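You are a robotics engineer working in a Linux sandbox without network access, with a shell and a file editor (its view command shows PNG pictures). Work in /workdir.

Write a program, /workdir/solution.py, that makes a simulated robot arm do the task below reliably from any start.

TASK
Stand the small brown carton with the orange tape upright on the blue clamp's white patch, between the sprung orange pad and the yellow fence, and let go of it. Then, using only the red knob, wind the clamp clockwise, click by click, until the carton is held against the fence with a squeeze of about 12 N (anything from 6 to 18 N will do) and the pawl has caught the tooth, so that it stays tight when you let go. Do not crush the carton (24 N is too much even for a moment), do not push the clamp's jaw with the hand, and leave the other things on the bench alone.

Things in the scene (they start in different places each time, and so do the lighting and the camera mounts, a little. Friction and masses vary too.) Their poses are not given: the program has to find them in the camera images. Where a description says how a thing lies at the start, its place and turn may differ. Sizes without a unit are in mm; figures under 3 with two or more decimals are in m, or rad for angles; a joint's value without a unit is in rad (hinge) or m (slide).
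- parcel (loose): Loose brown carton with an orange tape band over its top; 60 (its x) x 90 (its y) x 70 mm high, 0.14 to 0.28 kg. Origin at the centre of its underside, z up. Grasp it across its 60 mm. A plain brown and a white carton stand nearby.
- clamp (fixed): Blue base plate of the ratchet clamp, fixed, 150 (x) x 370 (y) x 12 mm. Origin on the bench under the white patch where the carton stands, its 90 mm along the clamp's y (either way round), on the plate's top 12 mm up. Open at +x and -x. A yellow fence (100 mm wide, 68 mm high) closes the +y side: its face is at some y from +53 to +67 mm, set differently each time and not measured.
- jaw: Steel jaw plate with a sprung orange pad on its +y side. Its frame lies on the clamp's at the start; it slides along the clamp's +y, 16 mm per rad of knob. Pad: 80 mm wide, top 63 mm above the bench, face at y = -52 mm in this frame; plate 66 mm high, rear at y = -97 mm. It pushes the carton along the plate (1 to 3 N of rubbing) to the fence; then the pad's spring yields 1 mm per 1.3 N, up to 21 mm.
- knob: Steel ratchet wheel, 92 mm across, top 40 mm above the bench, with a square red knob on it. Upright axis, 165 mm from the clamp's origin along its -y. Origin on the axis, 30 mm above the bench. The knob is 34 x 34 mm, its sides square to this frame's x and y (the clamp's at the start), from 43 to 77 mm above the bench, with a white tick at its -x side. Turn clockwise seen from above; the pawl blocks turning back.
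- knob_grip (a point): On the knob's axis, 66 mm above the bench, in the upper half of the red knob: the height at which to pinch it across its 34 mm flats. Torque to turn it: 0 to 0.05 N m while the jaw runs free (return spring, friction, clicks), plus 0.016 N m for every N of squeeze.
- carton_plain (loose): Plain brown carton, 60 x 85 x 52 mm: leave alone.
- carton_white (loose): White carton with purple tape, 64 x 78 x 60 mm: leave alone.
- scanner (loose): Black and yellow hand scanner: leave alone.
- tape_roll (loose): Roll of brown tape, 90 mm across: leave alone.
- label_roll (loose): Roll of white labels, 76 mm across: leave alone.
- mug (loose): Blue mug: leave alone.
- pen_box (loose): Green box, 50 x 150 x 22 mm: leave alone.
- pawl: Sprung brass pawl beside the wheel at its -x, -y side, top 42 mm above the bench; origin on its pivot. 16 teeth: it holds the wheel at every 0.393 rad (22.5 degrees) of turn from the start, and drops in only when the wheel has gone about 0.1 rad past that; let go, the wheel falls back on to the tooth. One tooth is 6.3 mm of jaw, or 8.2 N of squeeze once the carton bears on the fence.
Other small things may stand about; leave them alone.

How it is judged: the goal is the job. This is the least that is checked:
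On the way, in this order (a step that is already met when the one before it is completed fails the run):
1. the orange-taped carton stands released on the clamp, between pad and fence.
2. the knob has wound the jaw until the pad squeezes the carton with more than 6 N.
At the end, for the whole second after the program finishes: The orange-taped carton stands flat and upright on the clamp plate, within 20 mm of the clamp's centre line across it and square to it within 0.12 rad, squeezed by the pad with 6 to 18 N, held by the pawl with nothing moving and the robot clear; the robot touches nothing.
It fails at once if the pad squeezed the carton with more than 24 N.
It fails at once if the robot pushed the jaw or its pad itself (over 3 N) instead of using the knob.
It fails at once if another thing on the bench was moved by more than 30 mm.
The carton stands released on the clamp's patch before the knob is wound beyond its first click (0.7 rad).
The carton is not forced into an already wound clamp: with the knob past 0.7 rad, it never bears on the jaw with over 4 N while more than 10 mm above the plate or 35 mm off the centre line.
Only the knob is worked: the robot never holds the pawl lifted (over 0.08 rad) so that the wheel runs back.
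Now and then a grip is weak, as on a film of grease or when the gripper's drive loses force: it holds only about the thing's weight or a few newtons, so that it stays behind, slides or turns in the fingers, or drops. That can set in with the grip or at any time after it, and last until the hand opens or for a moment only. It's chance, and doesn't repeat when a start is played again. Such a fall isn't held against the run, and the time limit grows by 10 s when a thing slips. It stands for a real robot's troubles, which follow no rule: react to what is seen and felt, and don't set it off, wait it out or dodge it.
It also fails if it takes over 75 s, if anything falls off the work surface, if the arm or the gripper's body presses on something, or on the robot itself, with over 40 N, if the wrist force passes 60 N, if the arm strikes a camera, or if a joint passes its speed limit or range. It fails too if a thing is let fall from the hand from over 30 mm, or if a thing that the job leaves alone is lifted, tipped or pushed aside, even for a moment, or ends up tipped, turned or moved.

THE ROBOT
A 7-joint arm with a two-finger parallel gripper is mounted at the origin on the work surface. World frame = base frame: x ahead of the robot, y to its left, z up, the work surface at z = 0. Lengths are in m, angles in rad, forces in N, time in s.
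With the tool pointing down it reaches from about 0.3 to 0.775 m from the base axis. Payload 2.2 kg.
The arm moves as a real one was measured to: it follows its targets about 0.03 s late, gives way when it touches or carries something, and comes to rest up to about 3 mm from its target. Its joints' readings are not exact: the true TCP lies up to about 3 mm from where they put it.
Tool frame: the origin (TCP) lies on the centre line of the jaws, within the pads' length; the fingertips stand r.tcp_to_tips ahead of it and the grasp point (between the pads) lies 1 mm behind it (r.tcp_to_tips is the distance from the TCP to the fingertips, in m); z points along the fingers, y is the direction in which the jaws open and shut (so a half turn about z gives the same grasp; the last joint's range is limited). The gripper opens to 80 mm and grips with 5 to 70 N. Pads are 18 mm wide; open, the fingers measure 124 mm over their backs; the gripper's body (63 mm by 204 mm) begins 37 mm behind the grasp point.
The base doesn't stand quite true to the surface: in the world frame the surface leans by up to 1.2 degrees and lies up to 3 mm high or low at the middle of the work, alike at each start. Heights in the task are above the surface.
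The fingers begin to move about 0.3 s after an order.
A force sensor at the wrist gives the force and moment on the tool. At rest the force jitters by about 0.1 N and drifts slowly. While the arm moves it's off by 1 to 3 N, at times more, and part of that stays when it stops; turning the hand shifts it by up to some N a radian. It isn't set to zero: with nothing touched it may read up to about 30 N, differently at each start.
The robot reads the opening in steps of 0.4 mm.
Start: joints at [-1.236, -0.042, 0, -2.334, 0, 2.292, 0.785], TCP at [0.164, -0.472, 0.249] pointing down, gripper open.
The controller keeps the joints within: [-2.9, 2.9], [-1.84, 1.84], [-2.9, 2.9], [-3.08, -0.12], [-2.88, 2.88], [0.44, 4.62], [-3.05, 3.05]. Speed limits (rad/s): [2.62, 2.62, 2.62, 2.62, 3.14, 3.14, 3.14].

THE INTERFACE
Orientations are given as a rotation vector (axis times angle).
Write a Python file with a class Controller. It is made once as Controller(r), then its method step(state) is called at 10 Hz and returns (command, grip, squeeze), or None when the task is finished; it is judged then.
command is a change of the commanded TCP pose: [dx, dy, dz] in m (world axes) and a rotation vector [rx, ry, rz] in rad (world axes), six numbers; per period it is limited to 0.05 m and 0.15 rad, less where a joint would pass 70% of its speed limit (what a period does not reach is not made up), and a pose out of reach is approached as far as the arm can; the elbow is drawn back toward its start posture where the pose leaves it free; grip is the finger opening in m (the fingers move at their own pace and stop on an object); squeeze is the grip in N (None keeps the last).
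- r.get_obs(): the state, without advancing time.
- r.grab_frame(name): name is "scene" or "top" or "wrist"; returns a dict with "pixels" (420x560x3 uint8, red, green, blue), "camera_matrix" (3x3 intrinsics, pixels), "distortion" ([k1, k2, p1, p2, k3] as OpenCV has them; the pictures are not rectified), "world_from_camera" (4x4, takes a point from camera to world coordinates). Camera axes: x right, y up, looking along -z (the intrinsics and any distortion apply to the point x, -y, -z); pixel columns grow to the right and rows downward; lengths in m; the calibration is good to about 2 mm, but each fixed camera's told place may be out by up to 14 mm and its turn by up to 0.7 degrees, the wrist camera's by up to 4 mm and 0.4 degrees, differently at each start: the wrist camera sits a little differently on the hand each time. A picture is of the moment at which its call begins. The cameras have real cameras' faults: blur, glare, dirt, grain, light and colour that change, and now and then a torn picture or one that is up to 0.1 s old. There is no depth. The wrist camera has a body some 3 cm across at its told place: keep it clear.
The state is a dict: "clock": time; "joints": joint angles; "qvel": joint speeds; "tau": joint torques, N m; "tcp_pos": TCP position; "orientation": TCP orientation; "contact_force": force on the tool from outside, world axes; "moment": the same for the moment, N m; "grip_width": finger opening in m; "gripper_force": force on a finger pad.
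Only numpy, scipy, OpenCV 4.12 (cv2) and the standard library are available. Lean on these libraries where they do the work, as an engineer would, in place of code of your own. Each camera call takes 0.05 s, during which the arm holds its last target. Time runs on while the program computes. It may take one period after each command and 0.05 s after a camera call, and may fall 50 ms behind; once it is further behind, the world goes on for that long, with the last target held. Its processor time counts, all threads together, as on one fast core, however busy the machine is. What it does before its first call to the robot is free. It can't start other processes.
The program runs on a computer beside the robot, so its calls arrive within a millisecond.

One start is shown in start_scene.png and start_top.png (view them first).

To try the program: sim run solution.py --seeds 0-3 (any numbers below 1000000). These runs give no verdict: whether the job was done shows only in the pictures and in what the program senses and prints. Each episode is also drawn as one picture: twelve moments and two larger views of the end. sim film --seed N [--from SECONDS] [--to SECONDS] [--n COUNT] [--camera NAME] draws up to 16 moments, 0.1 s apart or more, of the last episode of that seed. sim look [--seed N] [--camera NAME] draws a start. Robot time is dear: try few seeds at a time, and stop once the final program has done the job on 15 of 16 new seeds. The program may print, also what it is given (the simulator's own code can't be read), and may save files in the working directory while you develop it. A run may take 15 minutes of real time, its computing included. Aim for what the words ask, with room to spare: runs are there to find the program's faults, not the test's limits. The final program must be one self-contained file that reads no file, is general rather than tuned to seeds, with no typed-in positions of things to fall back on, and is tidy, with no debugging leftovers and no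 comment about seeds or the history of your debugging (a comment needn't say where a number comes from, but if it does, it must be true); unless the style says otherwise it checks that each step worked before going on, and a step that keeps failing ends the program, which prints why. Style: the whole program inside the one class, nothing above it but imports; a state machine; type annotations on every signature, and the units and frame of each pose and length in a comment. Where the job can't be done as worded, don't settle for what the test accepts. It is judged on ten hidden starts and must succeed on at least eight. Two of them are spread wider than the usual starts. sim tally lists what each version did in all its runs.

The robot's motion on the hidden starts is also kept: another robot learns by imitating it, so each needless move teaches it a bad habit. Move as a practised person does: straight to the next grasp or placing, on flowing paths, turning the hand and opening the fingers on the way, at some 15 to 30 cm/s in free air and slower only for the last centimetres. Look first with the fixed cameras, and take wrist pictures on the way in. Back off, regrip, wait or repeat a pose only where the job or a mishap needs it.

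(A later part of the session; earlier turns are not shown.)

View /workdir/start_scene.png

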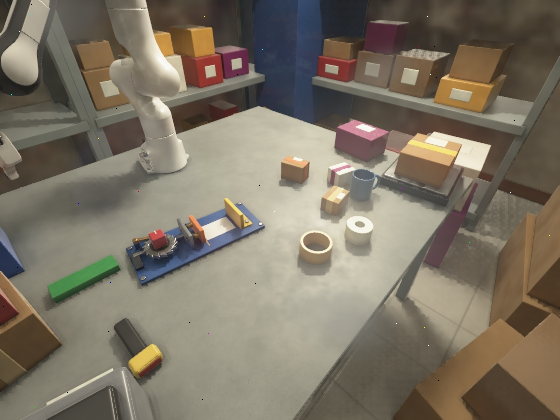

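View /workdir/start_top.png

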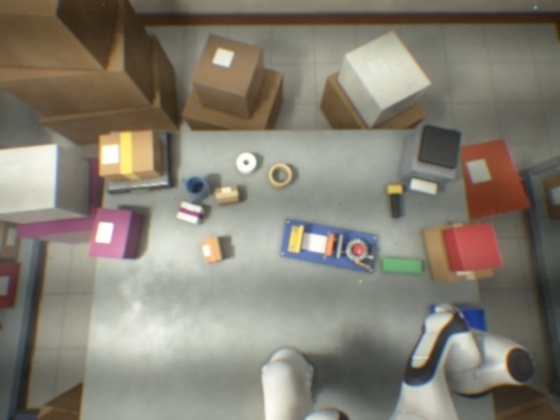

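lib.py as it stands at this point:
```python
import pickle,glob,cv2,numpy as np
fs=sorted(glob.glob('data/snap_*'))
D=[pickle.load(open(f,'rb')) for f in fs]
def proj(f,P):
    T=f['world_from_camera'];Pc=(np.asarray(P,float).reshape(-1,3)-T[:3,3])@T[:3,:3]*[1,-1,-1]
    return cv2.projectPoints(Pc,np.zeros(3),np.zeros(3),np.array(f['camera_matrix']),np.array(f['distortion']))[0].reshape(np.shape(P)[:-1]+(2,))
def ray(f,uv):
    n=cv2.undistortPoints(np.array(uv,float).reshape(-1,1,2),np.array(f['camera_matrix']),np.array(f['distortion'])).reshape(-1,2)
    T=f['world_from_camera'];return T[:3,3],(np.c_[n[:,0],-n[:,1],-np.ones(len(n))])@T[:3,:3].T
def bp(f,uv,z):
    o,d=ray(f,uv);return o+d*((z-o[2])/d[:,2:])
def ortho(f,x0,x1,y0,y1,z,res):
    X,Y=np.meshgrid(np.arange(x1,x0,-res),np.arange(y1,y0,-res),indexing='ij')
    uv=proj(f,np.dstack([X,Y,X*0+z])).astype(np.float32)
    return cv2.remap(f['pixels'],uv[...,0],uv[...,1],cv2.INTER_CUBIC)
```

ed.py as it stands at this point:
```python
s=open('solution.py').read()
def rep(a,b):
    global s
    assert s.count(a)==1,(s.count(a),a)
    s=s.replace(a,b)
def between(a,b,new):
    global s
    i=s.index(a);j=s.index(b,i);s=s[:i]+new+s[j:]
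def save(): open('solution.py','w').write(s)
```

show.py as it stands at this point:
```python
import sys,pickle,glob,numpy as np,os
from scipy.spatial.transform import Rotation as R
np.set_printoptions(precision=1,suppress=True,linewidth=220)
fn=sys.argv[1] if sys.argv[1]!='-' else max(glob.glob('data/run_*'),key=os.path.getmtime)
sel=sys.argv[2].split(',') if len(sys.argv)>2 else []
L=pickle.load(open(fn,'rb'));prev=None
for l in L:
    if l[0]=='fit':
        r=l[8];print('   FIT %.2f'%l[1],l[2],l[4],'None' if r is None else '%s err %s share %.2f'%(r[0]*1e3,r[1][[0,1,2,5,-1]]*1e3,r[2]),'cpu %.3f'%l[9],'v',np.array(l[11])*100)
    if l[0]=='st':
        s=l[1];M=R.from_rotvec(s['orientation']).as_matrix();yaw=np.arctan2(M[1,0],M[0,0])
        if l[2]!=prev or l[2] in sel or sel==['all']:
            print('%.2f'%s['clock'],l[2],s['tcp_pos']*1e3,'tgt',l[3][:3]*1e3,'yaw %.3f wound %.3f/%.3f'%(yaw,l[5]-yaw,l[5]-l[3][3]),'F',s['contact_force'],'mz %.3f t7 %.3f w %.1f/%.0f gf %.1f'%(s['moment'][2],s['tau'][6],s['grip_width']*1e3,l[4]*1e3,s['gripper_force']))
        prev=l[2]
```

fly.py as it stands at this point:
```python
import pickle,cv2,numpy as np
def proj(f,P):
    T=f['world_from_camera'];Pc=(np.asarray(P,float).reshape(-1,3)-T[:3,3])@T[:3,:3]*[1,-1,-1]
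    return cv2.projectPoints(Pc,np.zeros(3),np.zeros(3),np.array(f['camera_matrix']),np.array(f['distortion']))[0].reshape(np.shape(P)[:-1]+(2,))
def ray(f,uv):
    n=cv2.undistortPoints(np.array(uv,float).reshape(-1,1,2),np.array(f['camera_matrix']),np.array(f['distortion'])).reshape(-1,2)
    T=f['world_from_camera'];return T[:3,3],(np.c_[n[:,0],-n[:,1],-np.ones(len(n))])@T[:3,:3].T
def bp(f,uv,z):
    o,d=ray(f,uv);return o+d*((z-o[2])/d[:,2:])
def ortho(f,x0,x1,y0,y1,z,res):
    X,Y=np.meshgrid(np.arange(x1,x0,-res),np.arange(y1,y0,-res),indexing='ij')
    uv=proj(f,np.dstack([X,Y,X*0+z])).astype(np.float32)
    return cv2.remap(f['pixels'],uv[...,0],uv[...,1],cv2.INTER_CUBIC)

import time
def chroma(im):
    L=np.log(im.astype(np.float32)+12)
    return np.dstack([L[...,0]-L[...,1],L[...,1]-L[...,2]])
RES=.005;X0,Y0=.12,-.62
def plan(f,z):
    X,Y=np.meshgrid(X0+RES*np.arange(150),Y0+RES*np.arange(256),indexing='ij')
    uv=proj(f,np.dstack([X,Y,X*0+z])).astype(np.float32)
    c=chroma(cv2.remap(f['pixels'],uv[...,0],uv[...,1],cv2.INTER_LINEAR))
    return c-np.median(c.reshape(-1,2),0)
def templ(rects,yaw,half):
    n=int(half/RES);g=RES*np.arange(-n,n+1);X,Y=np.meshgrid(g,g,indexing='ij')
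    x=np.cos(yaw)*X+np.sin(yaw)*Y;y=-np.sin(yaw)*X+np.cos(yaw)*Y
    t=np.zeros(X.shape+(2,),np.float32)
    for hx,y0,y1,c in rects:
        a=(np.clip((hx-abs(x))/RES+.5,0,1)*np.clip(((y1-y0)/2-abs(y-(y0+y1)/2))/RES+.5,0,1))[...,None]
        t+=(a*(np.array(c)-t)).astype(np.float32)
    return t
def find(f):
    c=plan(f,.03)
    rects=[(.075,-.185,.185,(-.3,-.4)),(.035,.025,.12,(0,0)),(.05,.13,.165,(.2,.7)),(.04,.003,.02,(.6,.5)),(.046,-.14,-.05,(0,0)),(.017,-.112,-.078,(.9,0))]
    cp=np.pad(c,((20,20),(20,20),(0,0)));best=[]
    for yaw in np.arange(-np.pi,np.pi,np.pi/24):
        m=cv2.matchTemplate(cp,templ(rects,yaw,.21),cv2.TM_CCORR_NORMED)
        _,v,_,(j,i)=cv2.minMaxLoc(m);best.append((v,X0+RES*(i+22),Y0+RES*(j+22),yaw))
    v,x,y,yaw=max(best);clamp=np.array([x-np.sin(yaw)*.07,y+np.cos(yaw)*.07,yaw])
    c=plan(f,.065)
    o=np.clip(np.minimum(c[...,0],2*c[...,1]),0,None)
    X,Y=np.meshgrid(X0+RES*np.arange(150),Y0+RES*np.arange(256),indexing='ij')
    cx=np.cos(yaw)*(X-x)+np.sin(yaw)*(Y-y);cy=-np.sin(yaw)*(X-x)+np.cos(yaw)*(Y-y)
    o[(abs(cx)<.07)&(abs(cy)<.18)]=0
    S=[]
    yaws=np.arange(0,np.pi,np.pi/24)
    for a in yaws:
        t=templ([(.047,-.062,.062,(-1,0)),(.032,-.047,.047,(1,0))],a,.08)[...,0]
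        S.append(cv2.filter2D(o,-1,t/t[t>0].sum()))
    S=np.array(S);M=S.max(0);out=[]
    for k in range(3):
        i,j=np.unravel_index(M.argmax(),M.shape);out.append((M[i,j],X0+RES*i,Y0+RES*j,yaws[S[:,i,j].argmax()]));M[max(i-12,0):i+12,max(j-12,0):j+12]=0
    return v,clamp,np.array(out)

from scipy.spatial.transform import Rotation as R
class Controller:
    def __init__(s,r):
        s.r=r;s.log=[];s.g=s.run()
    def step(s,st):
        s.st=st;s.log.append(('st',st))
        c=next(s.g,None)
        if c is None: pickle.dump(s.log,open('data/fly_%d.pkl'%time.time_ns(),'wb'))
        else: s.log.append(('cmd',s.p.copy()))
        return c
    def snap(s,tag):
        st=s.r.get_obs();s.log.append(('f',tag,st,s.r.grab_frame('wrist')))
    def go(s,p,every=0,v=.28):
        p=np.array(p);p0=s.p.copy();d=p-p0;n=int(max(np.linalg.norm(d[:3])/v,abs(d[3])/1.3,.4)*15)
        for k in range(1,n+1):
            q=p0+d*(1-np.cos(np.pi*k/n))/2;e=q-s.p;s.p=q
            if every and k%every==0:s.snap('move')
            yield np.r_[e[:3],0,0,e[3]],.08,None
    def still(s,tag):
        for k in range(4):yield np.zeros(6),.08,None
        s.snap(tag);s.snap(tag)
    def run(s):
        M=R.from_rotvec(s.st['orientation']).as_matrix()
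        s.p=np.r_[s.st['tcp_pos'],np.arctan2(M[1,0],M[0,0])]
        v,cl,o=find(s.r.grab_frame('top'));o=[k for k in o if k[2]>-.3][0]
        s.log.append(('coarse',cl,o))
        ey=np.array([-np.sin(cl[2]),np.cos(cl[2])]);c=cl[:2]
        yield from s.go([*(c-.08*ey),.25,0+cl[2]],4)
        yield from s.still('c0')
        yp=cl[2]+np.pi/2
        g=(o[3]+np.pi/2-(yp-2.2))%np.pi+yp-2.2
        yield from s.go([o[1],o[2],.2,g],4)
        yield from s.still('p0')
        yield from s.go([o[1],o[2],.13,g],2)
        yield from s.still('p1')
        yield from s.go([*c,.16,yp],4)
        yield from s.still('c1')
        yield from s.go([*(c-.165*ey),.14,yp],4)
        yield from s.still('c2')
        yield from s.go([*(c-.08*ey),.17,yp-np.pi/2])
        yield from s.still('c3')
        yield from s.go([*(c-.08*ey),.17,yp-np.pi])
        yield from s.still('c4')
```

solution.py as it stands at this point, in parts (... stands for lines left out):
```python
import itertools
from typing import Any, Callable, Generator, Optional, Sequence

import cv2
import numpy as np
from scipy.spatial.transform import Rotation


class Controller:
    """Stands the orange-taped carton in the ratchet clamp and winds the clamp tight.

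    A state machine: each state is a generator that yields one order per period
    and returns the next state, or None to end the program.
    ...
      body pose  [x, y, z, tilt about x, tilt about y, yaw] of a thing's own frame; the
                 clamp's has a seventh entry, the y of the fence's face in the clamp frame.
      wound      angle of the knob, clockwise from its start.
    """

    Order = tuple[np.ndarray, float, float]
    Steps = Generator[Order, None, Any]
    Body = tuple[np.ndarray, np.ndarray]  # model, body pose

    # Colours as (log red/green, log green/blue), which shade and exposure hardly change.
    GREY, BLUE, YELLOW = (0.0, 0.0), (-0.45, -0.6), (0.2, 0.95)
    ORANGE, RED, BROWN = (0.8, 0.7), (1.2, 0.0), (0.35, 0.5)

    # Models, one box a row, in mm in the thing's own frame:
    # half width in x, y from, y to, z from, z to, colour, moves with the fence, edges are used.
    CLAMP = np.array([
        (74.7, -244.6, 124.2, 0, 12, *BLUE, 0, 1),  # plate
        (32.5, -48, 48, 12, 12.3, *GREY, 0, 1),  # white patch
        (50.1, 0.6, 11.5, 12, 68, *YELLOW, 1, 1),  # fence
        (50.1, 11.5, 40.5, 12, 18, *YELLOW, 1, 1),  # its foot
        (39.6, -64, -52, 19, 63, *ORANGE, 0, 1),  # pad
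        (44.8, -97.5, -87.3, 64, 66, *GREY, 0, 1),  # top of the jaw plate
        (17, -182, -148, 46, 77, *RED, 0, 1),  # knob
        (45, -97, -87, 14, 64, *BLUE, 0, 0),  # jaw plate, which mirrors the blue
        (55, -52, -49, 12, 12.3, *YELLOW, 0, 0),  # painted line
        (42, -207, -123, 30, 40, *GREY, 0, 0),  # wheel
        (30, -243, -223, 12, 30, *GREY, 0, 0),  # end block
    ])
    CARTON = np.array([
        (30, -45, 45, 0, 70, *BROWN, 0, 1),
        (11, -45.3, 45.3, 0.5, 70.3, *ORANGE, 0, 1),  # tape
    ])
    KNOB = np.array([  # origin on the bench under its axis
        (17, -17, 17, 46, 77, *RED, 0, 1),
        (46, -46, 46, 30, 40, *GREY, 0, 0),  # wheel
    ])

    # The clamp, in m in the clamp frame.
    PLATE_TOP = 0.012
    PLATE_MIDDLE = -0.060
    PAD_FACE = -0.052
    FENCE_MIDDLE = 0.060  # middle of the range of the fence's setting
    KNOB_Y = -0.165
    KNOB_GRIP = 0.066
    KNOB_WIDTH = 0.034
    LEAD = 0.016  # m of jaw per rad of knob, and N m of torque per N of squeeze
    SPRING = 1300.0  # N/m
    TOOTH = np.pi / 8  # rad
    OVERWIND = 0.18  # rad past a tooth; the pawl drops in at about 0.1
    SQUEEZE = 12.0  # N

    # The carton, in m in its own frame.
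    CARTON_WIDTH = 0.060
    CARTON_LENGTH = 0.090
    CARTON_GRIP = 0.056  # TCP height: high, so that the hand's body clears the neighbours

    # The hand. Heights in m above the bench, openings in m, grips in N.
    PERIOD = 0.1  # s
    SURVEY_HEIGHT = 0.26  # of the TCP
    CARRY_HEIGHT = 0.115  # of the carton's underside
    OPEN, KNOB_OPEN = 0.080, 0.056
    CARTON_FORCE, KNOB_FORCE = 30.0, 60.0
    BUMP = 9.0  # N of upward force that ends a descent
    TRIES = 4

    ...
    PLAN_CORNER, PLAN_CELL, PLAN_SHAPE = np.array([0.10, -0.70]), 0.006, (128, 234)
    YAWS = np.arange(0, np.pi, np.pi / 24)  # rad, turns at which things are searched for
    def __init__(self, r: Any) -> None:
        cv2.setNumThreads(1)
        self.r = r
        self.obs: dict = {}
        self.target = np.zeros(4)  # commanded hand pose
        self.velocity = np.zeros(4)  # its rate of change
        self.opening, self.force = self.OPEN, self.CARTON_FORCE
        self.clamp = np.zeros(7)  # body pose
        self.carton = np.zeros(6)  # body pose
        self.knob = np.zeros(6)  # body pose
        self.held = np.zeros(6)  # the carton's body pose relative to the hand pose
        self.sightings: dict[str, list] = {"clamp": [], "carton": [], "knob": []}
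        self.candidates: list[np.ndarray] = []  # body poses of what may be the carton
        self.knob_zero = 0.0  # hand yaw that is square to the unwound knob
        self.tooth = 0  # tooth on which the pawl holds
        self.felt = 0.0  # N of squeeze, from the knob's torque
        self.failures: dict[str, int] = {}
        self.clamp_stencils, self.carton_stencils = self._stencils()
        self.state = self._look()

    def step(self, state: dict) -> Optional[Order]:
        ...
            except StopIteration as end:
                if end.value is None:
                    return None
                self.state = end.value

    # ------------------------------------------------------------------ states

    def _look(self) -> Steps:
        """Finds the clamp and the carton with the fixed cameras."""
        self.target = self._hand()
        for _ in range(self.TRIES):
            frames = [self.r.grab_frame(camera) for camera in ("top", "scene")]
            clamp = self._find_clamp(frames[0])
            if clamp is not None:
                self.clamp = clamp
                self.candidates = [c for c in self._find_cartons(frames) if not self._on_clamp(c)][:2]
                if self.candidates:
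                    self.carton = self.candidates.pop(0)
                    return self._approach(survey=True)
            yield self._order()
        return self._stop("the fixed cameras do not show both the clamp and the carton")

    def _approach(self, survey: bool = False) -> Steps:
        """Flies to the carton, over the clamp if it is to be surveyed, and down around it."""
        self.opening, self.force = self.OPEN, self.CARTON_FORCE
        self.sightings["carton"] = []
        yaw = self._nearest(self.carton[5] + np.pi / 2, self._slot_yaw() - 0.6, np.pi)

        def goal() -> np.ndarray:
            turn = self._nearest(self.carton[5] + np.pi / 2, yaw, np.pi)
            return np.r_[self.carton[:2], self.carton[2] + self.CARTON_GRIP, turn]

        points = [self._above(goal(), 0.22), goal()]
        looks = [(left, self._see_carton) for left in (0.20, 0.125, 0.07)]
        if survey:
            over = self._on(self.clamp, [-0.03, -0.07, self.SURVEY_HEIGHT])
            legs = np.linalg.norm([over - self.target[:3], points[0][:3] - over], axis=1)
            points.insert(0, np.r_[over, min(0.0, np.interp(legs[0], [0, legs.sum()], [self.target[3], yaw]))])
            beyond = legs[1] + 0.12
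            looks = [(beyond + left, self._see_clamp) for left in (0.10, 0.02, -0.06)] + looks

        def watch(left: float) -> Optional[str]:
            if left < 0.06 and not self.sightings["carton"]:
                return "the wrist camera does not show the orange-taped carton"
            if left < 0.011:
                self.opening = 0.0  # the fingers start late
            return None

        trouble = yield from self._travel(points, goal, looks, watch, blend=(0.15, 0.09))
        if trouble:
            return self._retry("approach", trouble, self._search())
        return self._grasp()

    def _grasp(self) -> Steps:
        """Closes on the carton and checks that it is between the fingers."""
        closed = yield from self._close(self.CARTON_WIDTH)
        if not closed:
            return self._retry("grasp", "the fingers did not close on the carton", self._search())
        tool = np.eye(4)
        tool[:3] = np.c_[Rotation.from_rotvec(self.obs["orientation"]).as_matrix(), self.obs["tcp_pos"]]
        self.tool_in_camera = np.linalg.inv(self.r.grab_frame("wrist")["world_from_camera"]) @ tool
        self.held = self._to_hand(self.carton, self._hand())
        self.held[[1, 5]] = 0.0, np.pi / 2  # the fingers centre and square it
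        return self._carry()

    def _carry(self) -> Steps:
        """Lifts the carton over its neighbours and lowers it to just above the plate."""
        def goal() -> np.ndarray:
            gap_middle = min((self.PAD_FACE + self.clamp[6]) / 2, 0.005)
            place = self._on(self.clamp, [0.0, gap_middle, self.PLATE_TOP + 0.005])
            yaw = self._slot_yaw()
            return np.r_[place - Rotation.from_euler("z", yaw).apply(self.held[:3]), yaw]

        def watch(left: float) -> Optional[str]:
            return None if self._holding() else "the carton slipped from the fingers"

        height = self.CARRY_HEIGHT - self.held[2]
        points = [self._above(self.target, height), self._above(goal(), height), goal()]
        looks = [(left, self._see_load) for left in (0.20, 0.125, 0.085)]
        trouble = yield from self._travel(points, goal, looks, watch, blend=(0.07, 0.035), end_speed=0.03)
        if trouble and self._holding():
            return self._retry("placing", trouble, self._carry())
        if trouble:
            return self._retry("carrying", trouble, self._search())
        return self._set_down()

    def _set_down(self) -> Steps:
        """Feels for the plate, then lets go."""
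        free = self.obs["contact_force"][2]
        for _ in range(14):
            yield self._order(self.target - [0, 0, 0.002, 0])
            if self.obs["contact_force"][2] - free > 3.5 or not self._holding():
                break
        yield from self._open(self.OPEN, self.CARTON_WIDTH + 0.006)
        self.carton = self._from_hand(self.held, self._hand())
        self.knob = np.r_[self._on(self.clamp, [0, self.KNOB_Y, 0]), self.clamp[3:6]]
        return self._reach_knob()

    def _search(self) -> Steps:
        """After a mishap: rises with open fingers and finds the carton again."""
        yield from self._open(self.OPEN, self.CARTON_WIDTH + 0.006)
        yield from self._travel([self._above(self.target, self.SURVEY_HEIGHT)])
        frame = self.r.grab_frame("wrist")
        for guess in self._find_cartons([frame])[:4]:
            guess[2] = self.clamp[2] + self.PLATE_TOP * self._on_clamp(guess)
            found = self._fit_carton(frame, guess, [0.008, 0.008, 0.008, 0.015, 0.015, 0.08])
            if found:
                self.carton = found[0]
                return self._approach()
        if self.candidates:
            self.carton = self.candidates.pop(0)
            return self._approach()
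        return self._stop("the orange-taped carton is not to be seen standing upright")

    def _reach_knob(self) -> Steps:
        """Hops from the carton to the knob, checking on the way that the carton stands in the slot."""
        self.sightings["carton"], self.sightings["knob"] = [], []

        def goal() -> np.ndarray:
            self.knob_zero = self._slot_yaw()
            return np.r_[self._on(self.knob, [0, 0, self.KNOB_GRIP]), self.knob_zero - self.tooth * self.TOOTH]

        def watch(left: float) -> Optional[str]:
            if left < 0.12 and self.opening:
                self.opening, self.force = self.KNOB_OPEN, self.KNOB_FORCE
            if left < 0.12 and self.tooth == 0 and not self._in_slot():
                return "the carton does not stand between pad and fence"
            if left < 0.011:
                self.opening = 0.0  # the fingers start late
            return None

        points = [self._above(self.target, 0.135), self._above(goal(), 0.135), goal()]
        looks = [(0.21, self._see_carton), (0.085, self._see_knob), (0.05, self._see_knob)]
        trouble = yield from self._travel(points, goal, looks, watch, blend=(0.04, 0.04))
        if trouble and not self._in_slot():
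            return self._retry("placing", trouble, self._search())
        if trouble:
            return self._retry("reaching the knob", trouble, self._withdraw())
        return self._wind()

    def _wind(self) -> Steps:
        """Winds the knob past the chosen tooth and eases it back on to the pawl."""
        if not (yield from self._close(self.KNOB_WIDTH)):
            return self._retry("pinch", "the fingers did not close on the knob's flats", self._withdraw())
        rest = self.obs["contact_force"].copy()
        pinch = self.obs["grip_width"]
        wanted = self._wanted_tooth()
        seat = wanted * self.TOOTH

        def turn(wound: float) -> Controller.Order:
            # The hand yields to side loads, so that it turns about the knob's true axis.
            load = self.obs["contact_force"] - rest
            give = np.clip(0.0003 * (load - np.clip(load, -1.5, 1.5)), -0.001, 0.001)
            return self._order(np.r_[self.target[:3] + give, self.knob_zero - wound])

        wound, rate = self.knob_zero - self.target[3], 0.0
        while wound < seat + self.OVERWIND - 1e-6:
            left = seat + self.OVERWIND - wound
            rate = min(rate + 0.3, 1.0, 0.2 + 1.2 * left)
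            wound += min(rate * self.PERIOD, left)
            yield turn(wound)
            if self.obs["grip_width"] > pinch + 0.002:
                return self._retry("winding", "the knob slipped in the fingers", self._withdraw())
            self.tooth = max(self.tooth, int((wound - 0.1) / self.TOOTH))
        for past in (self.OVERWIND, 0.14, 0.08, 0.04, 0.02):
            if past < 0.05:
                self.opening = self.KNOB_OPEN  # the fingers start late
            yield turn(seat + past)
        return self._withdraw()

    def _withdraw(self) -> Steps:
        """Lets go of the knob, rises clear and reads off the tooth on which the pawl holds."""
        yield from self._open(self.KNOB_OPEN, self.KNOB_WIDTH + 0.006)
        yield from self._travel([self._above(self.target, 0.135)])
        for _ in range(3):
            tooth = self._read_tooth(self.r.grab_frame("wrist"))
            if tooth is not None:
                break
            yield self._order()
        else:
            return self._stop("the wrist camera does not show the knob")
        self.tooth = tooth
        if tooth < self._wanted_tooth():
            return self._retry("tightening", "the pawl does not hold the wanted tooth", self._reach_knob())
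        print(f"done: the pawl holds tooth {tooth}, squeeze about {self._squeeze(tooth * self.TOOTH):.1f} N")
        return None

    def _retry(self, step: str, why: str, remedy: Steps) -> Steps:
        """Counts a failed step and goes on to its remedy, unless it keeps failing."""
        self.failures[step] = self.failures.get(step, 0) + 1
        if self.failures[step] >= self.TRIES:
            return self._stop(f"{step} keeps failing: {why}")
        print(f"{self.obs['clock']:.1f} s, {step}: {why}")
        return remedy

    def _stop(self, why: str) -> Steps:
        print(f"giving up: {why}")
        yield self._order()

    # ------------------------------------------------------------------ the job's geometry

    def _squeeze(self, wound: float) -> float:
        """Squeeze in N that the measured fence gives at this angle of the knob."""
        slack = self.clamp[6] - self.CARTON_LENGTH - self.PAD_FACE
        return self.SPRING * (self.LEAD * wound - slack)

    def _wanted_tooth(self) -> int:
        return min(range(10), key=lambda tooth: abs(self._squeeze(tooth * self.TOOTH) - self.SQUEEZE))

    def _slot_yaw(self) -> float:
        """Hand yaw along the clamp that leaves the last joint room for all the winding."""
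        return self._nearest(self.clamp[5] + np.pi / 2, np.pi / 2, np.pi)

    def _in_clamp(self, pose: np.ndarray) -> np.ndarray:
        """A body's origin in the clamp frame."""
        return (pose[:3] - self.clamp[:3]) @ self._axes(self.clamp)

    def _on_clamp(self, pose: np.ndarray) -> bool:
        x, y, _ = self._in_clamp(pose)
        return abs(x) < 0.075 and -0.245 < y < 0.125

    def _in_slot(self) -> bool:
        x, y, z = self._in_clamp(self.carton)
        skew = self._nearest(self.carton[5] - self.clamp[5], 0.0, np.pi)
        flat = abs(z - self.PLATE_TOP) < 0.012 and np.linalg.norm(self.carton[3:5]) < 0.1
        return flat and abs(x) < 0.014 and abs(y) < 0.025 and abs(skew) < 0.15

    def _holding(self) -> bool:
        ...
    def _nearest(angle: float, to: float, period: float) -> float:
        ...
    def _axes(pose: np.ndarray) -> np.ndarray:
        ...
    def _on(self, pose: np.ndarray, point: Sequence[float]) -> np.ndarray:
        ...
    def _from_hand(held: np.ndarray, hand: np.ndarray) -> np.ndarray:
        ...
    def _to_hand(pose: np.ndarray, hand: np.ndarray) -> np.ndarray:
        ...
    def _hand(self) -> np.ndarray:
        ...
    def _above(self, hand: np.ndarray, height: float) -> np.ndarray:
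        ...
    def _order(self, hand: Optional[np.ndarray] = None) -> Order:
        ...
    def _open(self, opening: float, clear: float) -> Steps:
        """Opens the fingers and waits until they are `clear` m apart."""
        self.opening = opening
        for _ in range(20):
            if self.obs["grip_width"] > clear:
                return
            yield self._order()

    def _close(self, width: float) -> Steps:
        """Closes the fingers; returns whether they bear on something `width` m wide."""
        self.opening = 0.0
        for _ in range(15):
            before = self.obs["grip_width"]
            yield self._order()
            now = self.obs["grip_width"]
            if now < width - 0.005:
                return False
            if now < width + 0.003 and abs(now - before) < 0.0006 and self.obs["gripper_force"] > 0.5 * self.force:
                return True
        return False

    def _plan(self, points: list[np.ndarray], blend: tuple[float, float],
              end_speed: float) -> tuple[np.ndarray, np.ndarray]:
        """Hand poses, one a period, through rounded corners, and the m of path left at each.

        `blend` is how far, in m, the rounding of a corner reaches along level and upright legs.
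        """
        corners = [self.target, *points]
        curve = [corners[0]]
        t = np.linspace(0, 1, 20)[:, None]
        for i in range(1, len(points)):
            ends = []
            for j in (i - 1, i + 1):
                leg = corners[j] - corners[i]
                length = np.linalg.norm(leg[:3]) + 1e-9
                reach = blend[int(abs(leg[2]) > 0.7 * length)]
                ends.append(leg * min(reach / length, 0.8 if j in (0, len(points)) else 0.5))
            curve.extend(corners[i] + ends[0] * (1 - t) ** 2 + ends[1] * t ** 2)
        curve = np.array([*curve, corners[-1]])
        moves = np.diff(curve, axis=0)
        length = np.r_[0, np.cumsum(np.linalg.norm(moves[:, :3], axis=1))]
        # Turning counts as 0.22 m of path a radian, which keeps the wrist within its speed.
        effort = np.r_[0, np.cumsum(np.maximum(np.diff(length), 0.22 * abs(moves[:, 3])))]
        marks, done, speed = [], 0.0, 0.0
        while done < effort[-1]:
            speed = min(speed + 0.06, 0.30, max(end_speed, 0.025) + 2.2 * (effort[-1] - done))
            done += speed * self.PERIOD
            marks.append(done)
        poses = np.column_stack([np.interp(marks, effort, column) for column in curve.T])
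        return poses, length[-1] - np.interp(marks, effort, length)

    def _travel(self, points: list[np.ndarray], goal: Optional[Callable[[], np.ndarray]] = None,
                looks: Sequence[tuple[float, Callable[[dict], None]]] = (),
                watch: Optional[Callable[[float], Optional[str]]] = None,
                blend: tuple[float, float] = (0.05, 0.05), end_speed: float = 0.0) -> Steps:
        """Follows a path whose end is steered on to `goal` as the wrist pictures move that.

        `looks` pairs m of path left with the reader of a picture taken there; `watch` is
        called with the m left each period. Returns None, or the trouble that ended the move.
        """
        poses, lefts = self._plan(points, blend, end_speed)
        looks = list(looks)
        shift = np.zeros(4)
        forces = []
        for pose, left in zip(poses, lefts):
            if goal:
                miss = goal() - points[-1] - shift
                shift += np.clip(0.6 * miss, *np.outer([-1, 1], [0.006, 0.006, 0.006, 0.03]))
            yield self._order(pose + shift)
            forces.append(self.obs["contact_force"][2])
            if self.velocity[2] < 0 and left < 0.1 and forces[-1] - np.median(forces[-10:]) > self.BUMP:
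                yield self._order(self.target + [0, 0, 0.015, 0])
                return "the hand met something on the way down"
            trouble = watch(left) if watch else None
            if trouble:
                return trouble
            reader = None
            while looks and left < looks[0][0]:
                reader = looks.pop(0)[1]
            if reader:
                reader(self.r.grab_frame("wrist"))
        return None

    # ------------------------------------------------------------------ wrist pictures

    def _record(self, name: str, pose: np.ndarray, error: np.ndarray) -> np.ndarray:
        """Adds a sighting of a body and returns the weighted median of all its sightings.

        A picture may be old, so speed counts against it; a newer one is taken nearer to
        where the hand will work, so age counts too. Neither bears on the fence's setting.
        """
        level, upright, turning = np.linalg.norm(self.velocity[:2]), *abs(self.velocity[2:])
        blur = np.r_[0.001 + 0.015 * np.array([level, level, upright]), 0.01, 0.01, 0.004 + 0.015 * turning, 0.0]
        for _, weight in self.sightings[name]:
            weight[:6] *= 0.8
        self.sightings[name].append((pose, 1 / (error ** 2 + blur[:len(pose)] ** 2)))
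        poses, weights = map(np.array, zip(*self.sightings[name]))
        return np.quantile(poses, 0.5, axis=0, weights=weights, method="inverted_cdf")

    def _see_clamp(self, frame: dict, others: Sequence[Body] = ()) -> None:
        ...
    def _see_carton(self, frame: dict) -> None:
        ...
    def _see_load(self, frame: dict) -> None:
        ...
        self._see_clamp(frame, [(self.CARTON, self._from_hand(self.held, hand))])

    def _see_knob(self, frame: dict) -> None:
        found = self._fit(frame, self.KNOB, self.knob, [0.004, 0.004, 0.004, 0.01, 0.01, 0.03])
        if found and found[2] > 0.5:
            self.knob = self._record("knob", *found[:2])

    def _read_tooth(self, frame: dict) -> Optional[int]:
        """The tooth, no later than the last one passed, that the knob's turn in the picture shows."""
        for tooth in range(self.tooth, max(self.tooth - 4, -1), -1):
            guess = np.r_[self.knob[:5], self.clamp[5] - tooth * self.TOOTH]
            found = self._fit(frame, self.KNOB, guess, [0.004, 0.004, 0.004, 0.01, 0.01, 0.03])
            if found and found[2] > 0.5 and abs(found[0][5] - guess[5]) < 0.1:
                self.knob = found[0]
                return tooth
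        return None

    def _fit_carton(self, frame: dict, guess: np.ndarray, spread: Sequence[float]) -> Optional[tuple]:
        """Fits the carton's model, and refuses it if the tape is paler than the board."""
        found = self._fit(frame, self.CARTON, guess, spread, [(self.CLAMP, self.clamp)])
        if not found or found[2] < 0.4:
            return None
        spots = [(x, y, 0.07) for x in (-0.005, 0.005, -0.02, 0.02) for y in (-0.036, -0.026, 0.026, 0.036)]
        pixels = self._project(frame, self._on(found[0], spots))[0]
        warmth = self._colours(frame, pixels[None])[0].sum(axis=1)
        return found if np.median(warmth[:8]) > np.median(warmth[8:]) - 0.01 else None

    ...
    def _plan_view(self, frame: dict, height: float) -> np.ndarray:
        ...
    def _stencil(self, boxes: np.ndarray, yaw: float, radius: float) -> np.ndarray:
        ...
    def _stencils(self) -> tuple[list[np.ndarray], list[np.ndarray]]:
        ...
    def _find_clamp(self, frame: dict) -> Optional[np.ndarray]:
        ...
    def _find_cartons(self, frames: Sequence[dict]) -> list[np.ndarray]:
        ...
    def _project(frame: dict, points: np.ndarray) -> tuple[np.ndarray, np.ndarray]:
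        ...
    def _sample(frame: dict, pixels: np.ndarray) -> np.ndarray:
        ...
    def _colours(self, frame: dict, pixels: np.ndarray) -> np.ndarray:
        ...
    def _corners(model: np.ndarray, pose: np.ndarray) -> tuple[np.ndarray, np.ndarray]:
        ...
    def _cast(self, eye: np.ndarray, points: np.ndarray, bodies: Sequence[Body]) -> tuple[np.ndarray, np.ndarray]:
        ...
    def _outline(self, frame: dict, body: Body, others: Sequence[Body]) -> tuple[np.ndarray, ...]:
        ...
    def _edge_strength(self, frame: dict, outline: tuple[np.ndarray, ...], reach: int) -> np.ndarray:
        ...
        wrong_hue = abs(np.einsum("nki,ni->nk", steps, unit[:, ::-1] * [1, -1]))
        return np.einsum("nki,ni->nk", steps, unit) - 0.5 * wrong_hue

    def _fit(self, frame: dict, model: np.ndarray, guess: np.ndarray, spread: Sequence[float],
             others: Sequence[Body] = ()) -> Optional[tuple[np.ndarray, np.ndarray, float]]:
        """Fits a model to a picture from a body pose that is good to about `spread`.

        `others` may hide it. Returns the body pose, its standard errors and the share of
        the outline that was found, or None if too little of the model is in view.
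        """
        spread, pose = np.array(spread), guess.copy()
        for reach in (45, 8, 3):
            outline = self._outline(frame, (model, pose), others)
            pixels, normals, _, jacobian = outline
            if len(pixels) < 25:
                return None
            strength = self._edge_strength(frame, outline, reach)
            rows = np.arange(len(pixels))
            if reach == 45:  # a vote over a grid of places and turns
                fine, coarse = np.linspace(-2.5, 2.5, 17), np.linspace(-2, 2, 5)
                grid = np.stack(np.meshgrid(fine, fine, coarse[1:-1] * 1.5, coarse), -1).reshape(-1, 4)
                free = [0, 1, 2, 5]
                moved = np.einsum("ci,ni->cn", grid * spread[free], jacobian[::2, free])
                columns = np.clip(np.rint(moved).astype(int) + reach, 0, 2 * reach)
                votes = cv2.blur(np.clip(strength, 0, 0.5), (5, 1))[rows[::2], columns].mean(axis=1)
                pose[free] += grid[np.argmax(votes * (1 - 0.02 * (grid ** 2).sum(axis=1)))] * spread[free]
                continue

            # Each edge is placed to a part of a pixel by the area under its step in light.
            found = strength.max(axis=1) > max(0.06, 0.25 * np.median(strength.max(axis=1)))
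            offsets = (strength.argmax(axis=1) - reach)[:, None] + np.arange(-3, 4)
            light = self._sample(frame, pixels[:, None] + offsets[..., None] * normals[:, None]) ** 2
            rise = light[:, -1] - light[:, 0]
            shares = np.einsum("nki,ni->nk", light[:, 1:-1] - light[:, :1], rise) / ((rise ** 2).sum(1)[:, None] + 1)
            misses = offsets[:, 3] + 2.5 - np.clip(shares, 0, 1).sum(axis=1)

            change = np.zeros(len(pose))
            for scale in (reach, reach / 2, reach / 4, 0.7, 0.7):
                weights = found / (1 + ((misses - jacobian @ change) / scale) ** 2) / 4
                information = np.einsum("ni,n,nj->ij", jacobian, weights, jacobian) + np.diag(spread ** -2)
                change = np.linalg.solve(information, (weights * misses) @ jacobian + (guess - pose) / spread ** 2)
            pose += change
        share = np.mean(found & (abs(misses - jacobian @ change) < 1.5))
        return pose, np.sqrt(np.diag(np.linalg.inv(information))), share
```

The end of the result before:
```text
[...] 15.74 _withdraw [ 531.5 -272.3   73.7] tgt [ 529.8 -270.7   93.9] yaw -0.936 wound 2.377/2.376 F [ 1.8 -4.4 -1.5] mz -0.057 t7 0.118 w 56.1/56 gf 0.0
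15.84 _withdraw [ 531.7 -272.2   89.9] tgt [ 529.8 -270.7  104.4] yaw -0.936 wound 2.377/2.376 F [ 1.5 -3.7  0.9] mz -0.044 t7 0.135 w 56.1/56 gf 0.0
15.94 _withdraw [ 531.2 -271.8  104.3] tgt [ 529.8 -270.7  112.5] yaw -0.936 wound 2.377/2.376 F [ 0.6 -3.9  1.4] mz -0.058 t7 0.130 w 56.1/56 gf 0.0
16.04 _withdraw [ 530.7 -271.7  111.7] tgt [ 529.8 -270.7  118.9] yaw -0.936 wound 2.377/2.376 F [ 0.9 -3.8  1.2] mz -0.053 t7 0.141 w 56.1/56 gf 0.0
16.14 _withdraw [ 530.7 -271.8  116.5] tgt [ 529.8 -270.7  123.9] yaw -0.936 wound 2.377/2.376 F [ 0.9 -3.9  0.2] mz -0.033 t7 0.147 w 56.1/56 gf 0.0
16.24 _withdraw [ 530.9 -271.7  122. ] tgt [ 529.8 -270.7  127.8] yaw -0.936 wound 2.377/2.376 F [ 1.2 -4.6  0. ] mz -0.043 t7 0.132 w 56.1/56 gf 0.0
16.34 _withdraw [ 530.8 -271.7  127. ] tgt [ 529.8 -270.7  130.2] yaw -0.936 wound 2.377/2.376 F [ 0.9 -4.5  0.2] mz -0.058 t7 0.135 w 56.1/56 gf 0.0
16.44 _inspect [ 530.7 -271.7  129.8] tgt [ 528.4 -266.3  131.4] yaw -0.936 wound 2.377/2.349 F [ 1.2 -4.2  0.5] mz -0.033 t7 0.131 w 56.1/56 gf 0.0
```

```bash
cd /workdir; python3 -c "
from lib import *
f=D[8]['f']['scene'][0]
print(bp(f,[[170+1270/6-.4,130+193/6-.4],[170+1070/6-.4,130+103/6-.4]],0))
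for z in(.08,.1,.12):print(z,bp(f,[[170+1295/6-.4,130+65/6-.4]],z))"
python3 - <<'E'
import ed;from ed import rep,between
rep("        self.felt = 0.0  # N of squeeze, from the knob's torque\n","        self.free_moments: list[tuple[float, float]] = []  # hand yaw, N m about z read in free air\n        self.tool_in_camera = np.eye(4)  # the tool frame in the wrist camera's\n")
rep("    SQUEEZE = 12.0  # N\n","    SQUEEZE = 12.0  # N\n    DRAG = 0.08  # N m that winding takes besides the squeeze's share\n")
rep("    TRIES = 4\n","    SPEED, ACCELERATION = 0.30, 0.9  # m/s, m/s^2\n    TRIES = 4\n")
rep("SURVEY_HEIGHT = 0.26  # of the TCP","SURVEY_HEIGHT, HOP_HEIGHT = 0.26, 0.135  # of the TCP")
between("    def _look(","    def _retry(",'''    def _look(self) -> Steps:
        """Finds the clamp and the carton with the fixed cameras."""
        self.target = self._hand()
        tool = np.eye(4)
        tool[:3] = np.c_[Rotation.from_rotvec(self.obs["orientation"]).as_matrix(), self.obs["tcp_pos"]]
        self.tool_in_camera = np.linalg.inv(self.r.grab_frame("wrist")["world_from_camera"]) @ tool
        for _ in range(2 * self.TRIES):
            frames = [self.r.grab_frame(camera) for camera in ("top", "scene")]
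            clamp = self._find_clamp(frames[0])
            if clamp is not None:
                self.clamp = clamp
                self.candidates = [c for c in self._find_cartons(frames) if not self._on_clamp(c)][:3]
                if self.candidates:
                    self.carton = self.candidates.pop(0)
                    return self._approach(survey=True)
            yield self._order()
        return self._stop("the fixed cameras do not show both the clamp and the carton")

    def _approach(self, survey: bool = False) -> Steps:
        """Flies to the carton, over the clamp if that is to be surveyed, and down around it."""
        self.opening, self.force = self.OPEN, self.CARTON_FORCE
        self.sightings["carton"] = []
        yaw = self._nearest(self.carton[5] + np.pi / 2, self._slot_yaw() - 0.6, np.pi)

        def goal() -> np.ndarray:
            turn = self._nearest(self.carton[5] + np.pi / 2, yaw, np.pi)
            return np.r_[self._on(self.carton, [0, 0, self.CARTON_GRIP]), turn]

        def watch(left: float) -> Optional[str]:
            if left < 0.045 and not self.sightings["carton"]:
                return "the wrist camera does not show the orange-taped carton"
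            if left < self.CLOSE_AHEAD:
                self.opening = 0.0
            return None

        points = [self._above(goal(), 0.22), goal()]
        looks = [(left, self._see_carton) for left in (0.20, 0.13, 0.085)]
        looks.append((0.065, lambda: self._see_carton(enough=2)))
        if survey:
            over = self._on(self.clamp, [-0.03, -0.07, self.SURVEY_HEIGHT])
            legs = np.linalg.norm([over - self.target[:3], points[0][:3] - over], axis=1)
            turn = np.interp(legs[0], [0, legs.sum()], [self.target[3], yaw])
            points.insert(0, np.r_[over, min(turn, 0.0)])  # the clamp then lies across the picture
            looks = [(legs[1] + left, self._see_clamp) for left in (0.21, 0.135, 0.06)] + looks
        trouble = yield from self._travel(points, goal, looks, watch, blend=(0.15, 0.09))
        if trouble:
            return self._retry("approach", trouble, self._search())
        return self._grasp()

    def _grasp(self) -> Steps:
        """Closes on the carton and checks that it is held."""
        if not (yield from self._close(self.CARTON_WIDTH)):
            return self._retry("grasp", "the fingers have no firm hold of the carton", self._search())
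        self.candidates = []
        self.held = self._to_hand(self.carton, self._hand())
        self.held[[1, 3, 4, 5]] = 0.0, 0.0, 0.0, np.pi / 2  # the fingers centre and square it
        return self._carry()

    def _carry(self) -> Steps:
        """Lifts the carton over its neighbours and lowers it to just above the plate."""
        def goal() -> np.ndarray:
            # Should it have turned in the fingers, its waist is centred and its lowest edge leads.
            axes = self._axes(self.held)
            waist = self.held[:3] + 0.028 * axes[:, 2]
            lowest = self.held[2] - self.CARTON_LENGTH / 2 * abs(axes[2, 1])
            gap_middle = min((self.PAD_FACE + self.clamp[6]) / 2, 0.005)
            place = self._on(self.clamp, [0.0, gap_middle, self.PLATE_TOP + 0.004])
            yaw = self._slot_yaw()
            return np.r_[place - Rotation.from_euler("z", yaw).apply([*waist[:2], lowest]), yaw]

        def watch(left: float) -> Optional[str]:
            return None if self._holding() else "the carton slipped from the fingers"

        height = self.CARRY_HEIGHT - self.held[2]
        points = [self._above(self.target, height), self._above(goal(), height), goal()]
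        looks = [(left, self._see_load) for left in (0.17, 0.12, 0.085)]
        trouble = yield from self._travel(points, goal, looks, watch, blend=(0.07, 0.035), end_speed=0.03)
        if np.linalg.norm(self._hand()[:3] - goal()[:3]) < 0.028:  # well below the tops of pad and fence
            return self._set_down()
        if self._holding():
            return self._retry("placing", trouble or "the hand did not get down to the plate", self._carry())
        return self._retry("carrying", "the carton slipped from the fingers", self._search())

    def _set_down(self) -> Steps:
        """Feels for the plate, then lets go."""
        free = self.obs["contact_force"][2]
        for _ in range(15):
            if not self._holding() or self.obs["contact_force"][2] - free > 3.5:
                break
            yield self._order(self.target - [0, 0, 0.002, 0])
        else:
            return self._retry("placing", "the plate was not felt", self._carry())
        yield from self._open(self.OPEN, self.CARTON_WIDTH + 0.005)
        self.carton = self._from_hand(self.held, self._hand())
        self.carton[2:5] = self.clamp[2] + self.PLATE_TOP, *self.clamp[3:5]
        self.sightings["carton"] = []
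        return self._reach_knob()

    def _search(self) -> Steps:
        """After a mishap: rises with open fingers and finds the carton again."""
        yield from self._open(self.OPEN, self.CARTON_WIDTH + 0.005)
        top = self._above(self.target, self.SURVEY_HEIGHT - 0.02)
        top[:2] += 0.04 * np.array([np.cos(top[3]), np.sin(top[3])])  # centres the camera's view on the spot
        yield from self._travel([self._above(self.target, self.SURVEY_HEIGHT - 0.04), top], end_speed=0.1)
        for _ in range(3):
            frame = self.r.grab_frame("wrist")
            fits = []
            for guess in self._find_cartons([frame])[:3]:
                guess[2] = self.clamp[2] + self.PLATE_TOP * self._on_clamp(guess)
                fits.append(self._fit_carton(frame, guess, [0.008, 0.008, 0.006, 0.015, 0.015, 0.1]))
            best = max(filter(None, fits), key=lambda fit: fit[2], default=None)
            if best:
                self.sightings["carton"] = []
                self.carton = self._record("carton", best)
                return self._reach_knob() if self._in_slot() else self._approach()
            yield self._order()
        if self.candidates:
            self.carton = self.candidates.pop(0)
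            return self._approach()
        return self._stop("the orange-taped carton is not to be seen standing upright")

    def _reach_knob(self) -> Steps:
        """Hops to the knob, checking on the way that the carton stands in the slot."""
        self.sightings["knob"] = []
        if not self.knob.any():
            self.knob = np.r_[self._on(self.clamp, [0, self.KNOB_Y, 0]), self.clamp[3:6]]
        self.knob_zero = self._slot_yaw()

        def goal() -> np.ndarray:
            return np.r_[self._on(self.knob, [0, 0, self.KNOB_GRIP]), self.knob_zero - self.tooth * self.TOOTH]

        def watch(left: float) -> Optional[str]:
            if left < 0.12:
                self.opening, self.force = self.KNOB_OPEN * (left > self.CLOSE_AHEAD), self.KNOB_FORCE
                if not self._in_slot():
                    return "the carton is not seen standing between pad and fence"
            return None

        points = [self._above(goal(), self.HOP_HEIGHT), goal()]
        if self.target[2] < points[0][2] - 0.02:
            points.insert(0, self._above(self.target, self.HOP_HEIGHT))
        looks = [(left, lambda: self._see_carton(enough=1)) for left in (0.215, 0.195, 0.175)]
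        looks += [(left, self._see_knob) for left in (0.085, 0.05)]
        trouble = yield from self._travel(points, goal, looks, watch, blend=(0.05, 0.04))
        if trouble and not self._in_slot():
            return self._retry("placing", trouble, self._search())
        if trouble:
            return self._retry("reaching the knob", trouble, self._withdraw())
        return self._wind()

    def _wind(self) -> Steps:
        """Winds the knob past the chosen tooth and eases it back on to the pawl."""
        rest = self.obs["contact_force"].copy()
        if not (yield from self._close(self.KNOB_WIDTH)):
            return self._retry("pinch", "the fingers have no firm hold of the knob's flats", self._withdraw())
        pinch = min(self.obs["grip_width"], self.KNOB_WIDTH)

        def turn(wound: float) -> Controller.Order:
            # The hand yields to side loads, so that it turns about the knob's true axis.
            load = self.obs["contact_force"] - rest
            give = np.clip(0.0003 * (load - np.clip(load, -1.5, 1.5)), -0.001, 0.001)
            return self._order(np.r_[self.target[:3] + give, self.knob_zero - wound])

        wound, rate, surprises = self.knob_zero - self.target[3], 0.0, []
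        while (left := self._wanted_tooth() * self.TOOTH + self.OVERWIND - wound) > 1e-6:
            rate = min(rate + 0.3, 1.0, 0.25 + 1.3 * left)
            wound += min(rate * self.PERIOD, left)
            yield turn(wound)
            if self.obs["grip_width"] > pinch + 0.002:
                return self._retry("winding", "the knob slipped in the fingers", self._withdraw())
            self.tooth = max(self.tooth, int((wound - 0.06) / self.TOOTH))

            # The torque is the coarser gauge, so it overrules the pictures only if they are far out.
            felt, expected = self._felt_squeeze(), self._squeeze(self.knob_zero - self._hand()[3])
            surprises = [*surprises[-3:], felt - expected] if max(felt, expected) > 8.0 else []
            if len(surprises) == 4 and abs(np.median(surprises)) > 5.0:
                print(f"the torque shows {np.median(surprises):+.1f} N more squeeze than the pictures; going by it")
                self.clamp[6] -= np.median(surprises) / self.SPRING
                surprises = []
            if expected > 9.0 + self.SQUEEZE or wound > self.MOST_WOUND:
                break

        seat = self.tooth * self.TOOTH + 0.02
        yield turn(wound)
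        for share in (0.75, 0.4, 0.12, 0.0):
            if share < 0.2:
                self.opening = self.KNOB_OPEN  # the fingers start late
            yield turn(seat + share * (wound - seat))
        return self._withdraw()

    def _withdraw(self) -> Steps:
        """Lets go of the knob, rises clear and reads off the tooth on which the pawl holds."""
        yield from self._open(self.KNOB_OPEN, self.KNOB_WIDTH + 0.012)
        yield from self._travel([self._above(self.target, self.HOP_HEIGHT)], end_speed=0.08)
        for _ in range(self.TRIES):
            tooth = self._read_tooth(self.r.grab_frame("wrist"))
            if tooth is not None:
                break
            yield self._order()
        else:
            return self._stop("the wrist camera does not show how the knob stands")
        self.tooth = tooth
        squeeze = self._squeeze(tooth * self.TOOTH)
        if tooth < self._wanted_tooth():
            return self._retry("tightening", f"the pawl holds only tooth {tooth}", self._reach_knob())
        if squeeze > 18.0:
            return self._stop(f"the clamp is too tight, about {squeeze:.0f} N, and cannot be wound back")
        print(f"done: the pawl holds tooth {tooth}, squeeze about {squeeze:.1f} N")
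        return None

''')
rep("    TRIES = 4\n","    CLOSE_AHEAD = 0.011  # m of path left when the fingers, which start late, are told to close\n    TRIES = 4\n")
rep("    SQUEEZE = 12.0","    MOST_WOUND = 3.4  # rad, beyond any setting of the fence\n    SQUEEZE = 12.0")
rep("    def _wanted_tooth(",'''    def _felt_squeeze(self) -> float:
        """Squeeze in N from the winding torque. The sensor's zero goes with yaw as a sinusoid."""
        yaws, moments = np.array([*self.free_moments, (self._hand()[3], 0.0)]).T
        basis = np.c_[np.ones_like(yaws), np.sin(yaws), np.cos(yaws)]
        zero = basis[-1] @ np.linalg.lstsq(basis[:-1], moments[:-1], rcond=None)[0]
        return (self.obs["moment"][2] - zero - self.DRAG) / self.LEAD

    def _wanted_tooth(''')
rep("        return flat and abs(x)","        return bool(self.sightings[\"carton\"]) and flat and abs(x)")
between("    def _close(","    def _plan(",'''    def _close(self, width: float) -> Steps:
        """Closes the fingers; returns whether they bear firmly on something `width` m wide."""
        for _ in range(2):
            self.opening = 0.0
            for _ in range(12):
                yield self._order()
                if self.obs["grip_width"] < width - 0.005:
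                    return False
                if self.obs["grip_width"] < width + 0.002 and self.obs["gripper_force"] > 0.6 * self.force:
                    return True
            print(f"{self.obs['clock']:.1f} s: the grip is weak or askew, opening")
            yield from self._open(width + 0.018, width + 0.012)
        return False

''')
between("        moves = np.diff(curve","    def _travel(",'''        moves = np.diff(curve, axis=0)
        length = np.r_[0, np.cumsum(np.linalg.norm(moves[:, :3], axis=1))]
        # Turning counts as 0.22 m of path a radian, which keeps the wrist within its speed.
        effort = np.r_[0, np.cumsum(np.maximum(np.diff(length), 0.22 * abs(moves[:, 3])) + 1e-9)]
        table = interp1d(effort, np.c_[curve, length[-1] - length], axis=0)

        # The speed is held down in bends and toward the end, and changes gently.
        marks, pitch = np.linspace(0, effort[-1], int(effort[-1] / 0.005) + 3, retstep=True)
        bend = np.linalg.norm(np.gradient(np.gradient(table(marks)[:, :3], axis=0), axis=0), axis=1) / pitch ** 2
        limit = np.minimum(np.sqrt(1.5 * self.ACCELERATION / (bend + 1e-6)), end_speed + 2.5 * marks[::-1])
        limit = np.clip(limit, 0.02, self.SPEED)
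        limit[0] = 0.0
        speed = np.sqrt((limit ** 2 + 2 * self.ACCELERATION * abs(marks - marks[:, None])).min(axis=1))
        times = np.r_[0, np.cumsum(2 * pitch / (speed[1:] + speed[:-1]))]
        ticks = np.linspace(0, times[-1], int(times[-1] / self.PERIOD) + 2)[1:]
        rows = table(np.interp(ticks, times, marks))
        return rows[:, :4], rows[:, 4]

''')
rep("import numpy as np\n","import numpy as np\nfrom scipy.interpolate import interp1d\n")
rep("end_speed: float = 0.0)","end_speed: float = 0.025)")
rep("Callable[[dict], None]]]","Callable[[], None]]]")
rep("with the reader of a picture taken there","with the look to take there")
between("            forces.append(","    # ------------------------------------------------------------------ wrist",'''            forces.append(self.obs["contact_force"][2])
            if self.velocity[2] < 0 and left < 0.1 and forces[-1] - np.median(forces[-10:]) > self.BUMP:
                yield self._order(np.r_[self.target[:2], self.obs["tcp_pos"][2] + 0.003, self.target[3]])
                yield self._order()
                return "the hand met something on the way down"
            if left > 0.02:
                self.free_moments.append((self._hand()[3], self.obs["moment"][2]))
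            due = [look for mark, look in looks if left < mark]
            looks = looks[len(due):]
            if due:
                due[-1]()
            trouble = watch(left) if watch else None
            if trouble:
                return trouble
        return None

''')
rep("looks = list(looks)","looks = sorted(looks, key=lambda look: -look[0])")
between("    def _record(","    def _read_tooth(",'''    def _record(self, name: str, fit: Fit) -> np.ndarray:
        """Adds a sighting of a body and returns the weighted median of all its sightings.

        Speed and a poor match count against a sighting. So does age, as later pictures are
        taken nearer to where the hand will work; the fence's setting depends on neither.
        """
        pose, error, share = fit
        level, upright, turning = np.linalg.norm(self.velocity[:2]), *abs(self.velocity[2:])
        blur = np.r_[0.001 + 0.015 * np.array([level, level, upright]), 0.01, 0.01, 0.004 + 0.015 * turning, 0.0]
        for _, weight in self.sightings[name]:
            weight[:6] *= 0.8
        self.sightings[name].append((pose, share ** 4 / (error ** 2 + blur[:len(pose)] ** 2)))
        poses, weights = map(np.array, zip(*self.sightings[name]))
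        return np.quantile(poses, 0.5, axis=0, weights=weights, method="inverted_cdf")

    def _see_clamp(self, frame: Optional[dict] = None, others: Sequence[Body] = ()) -> None:
        frame = frame or self.r.grab_frame("wrist")
        spread = 0.007 if self.sightings["clamp"] else 0.014
        found = self._fit(frame, self.CLAMP, self.clamp, [spread, spread, 0.006, 0.012, 0.012, 0.02, 0.005], others)
        if found and found[2] > 0.45 and found[1][1] < 0.002:
            before, self.clamp = self.clamp, self._record("clamp", found)
            if not self.sightings["carton"]:  # the fixed camera errs much alike for the carton
                self.carton[:3] += self.clamp[:3] - before[:3]

    def _see_carton(self, enough: int = 9) -> None:
        """Looks at the standing carton, unless it has been sighted `enough` times."""
        if len(self.sightings["carton"]) < enough:
            spread = 0.008 if self.sightings["clamp"] else 0.014
            found = self._fit_carton(self.r.grab_frame("wrist"), self.carton, [spread, spread, 0.007, 0.015, 0.015, 0.08])
            if found:
                self.carton = self._record("carton", found)

    def _see_load(self) -> None:
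        """Measures how the carton sits in the fingers, and the clamp beyond it."""
        frame = self.r.grab_frame("wrist")
        tool = frame["world_from_camera"] @ self.tool_in_camera
        hand = np.r_[tool[:3, 3], np.arctan2(tool[1, 0], tool[0, 0])]
        best = (self._from_hand(self.held, hand), None, 0.4)
        for sag, pitch in ((0, 0), (0.011, 0), (0.003, 0.15), (0.003, -0.15)):  # as it was, then as it may slip
            place = Rotation.from_euler("y", pitch).apply(self.held[:3] - [0, 0, sag])
            guess = self._from_hand(np.r_[place, self.held[3:] + [0, pitch, 0]], hand)
            found = self._fit(frame, self.CARTON, guess, [0.004, 0.004, 0.005, 0.05, 0.05, 0.02],
                              [(self.CLAMP, self.clamp)])
            if found and found[2] > best[2]:
                best = found
            if best[2] > 0.5:
                break
        self.held[:5] = self._to_hand(best[0], hand)[:5]
        self._see_clamp(frame, [(self.CARTON, best[0])])

    def _see_knob(self) -> None:
        found = self._fit(self.r.grab_frame("wrist"), self.KNOB, self.knob, self.KNOB_SPREAD)
        if found and found[2] > 0.5:
            self.knob = self._record("knob", found)

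''')
between("    def _read_tooth(","    def _fit_carton(",'''    def _read_tooth(self, frame: dict) -> Optional[int]:
        """The tooth, no later than the last one passed, that best fits the knob's turn in the picture."""
        matches = []
        for tooth in range(self.tooth, max(self.tooth - 3, -1), -1):
            guess = np.r_[self.knob[:5], self.clamp[5] - tooth * self.TOOTH]
            found = self._fit(frame, self.KNOB, guess, self.KNOB_SPREAD)
            if found and found[2] > 0.35 and abs(found[0][5] - guess[5]) < 0.08:
                matches.append((found[2], tooth, found[0]))
        if not matches:
            return None
        _, tooth, self.knob = max(matches, key=lambda match: match[0])
        return tooth

''')
rep("-> Optional[tuple]:","-> Optional[Fit]:");rep("Optional[tuple[np.ndarray, np.ndarray, float]]","Optional[Fit]")
rep("  # model, body pose\n","  # model, body pose\n    Fit = tuple[np.ndarray, np.ndarray, float]  # body pose, its standard errors, share of the outline found\n")
rep('''`others` may hide it. Returns the body pose, its standard errors and the share of
        the outline that was found, or None if too little of the model is in view.''',"`others` may hide it. Returns None if too little of the model is in view.")
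rep("\n    # The clamp, in m in","    KNOB_SPREAD = (0.005, 0.005, 0.004, 0.01, 0.01, 0.03)  # doubt in the knob's body pose before a look\n\n    # The clamp, in m in")
rep("(50.1, 0.6, 11.5,","(50.1, 1.0, 11.9,");rep("(50.1, 11.5, 40.5,","(50.1, 11.9, 40.9,")
ed.save()
E
cat >> wrap.txt <<'E'
E
python3 - <<'E'
s=open('wrap.txt').read()
s=s.replace("        s.log.append(('st'","        if o is not None:o=s.fault(st,o)\n        s.log.append(('st'")
s+='''    FAULT=None;t0=None;nf=0
    def fault(s,st,o):
        name=s.state.__name__;c,g,f=o
        if s.FAULT is None or s.nf:return o
        kind,state,delay,dur=s.FAULT
        if s.t0 is None and name==state:s.t0=st['clock']
        if s.t0 is None or st['clock']<s.t0+delay:return o
        if st['clock']>s.t0+delay+dur:s.nf=1;return o
        if kind=='fence':s.clamp[6]+=s.DF;s.nf=1;return o
        return (c,.075,f) if kind=='open' else (c,g,5.)
'''
open('wrap.txt','w').write(s)
E
cat > go.sh <<'E'
n=${3:-dev}; cat solution.py wrap.txt > $n.py; echo "    $2" >> $n.py; sim run $n.py --seeds $1 | grep -v drawn
E
sh go.sh 9-12;  R=$(ls -t data/run_* | head -4); python3 insp.py $R; python3 show.py - all | cut -c1-170
```

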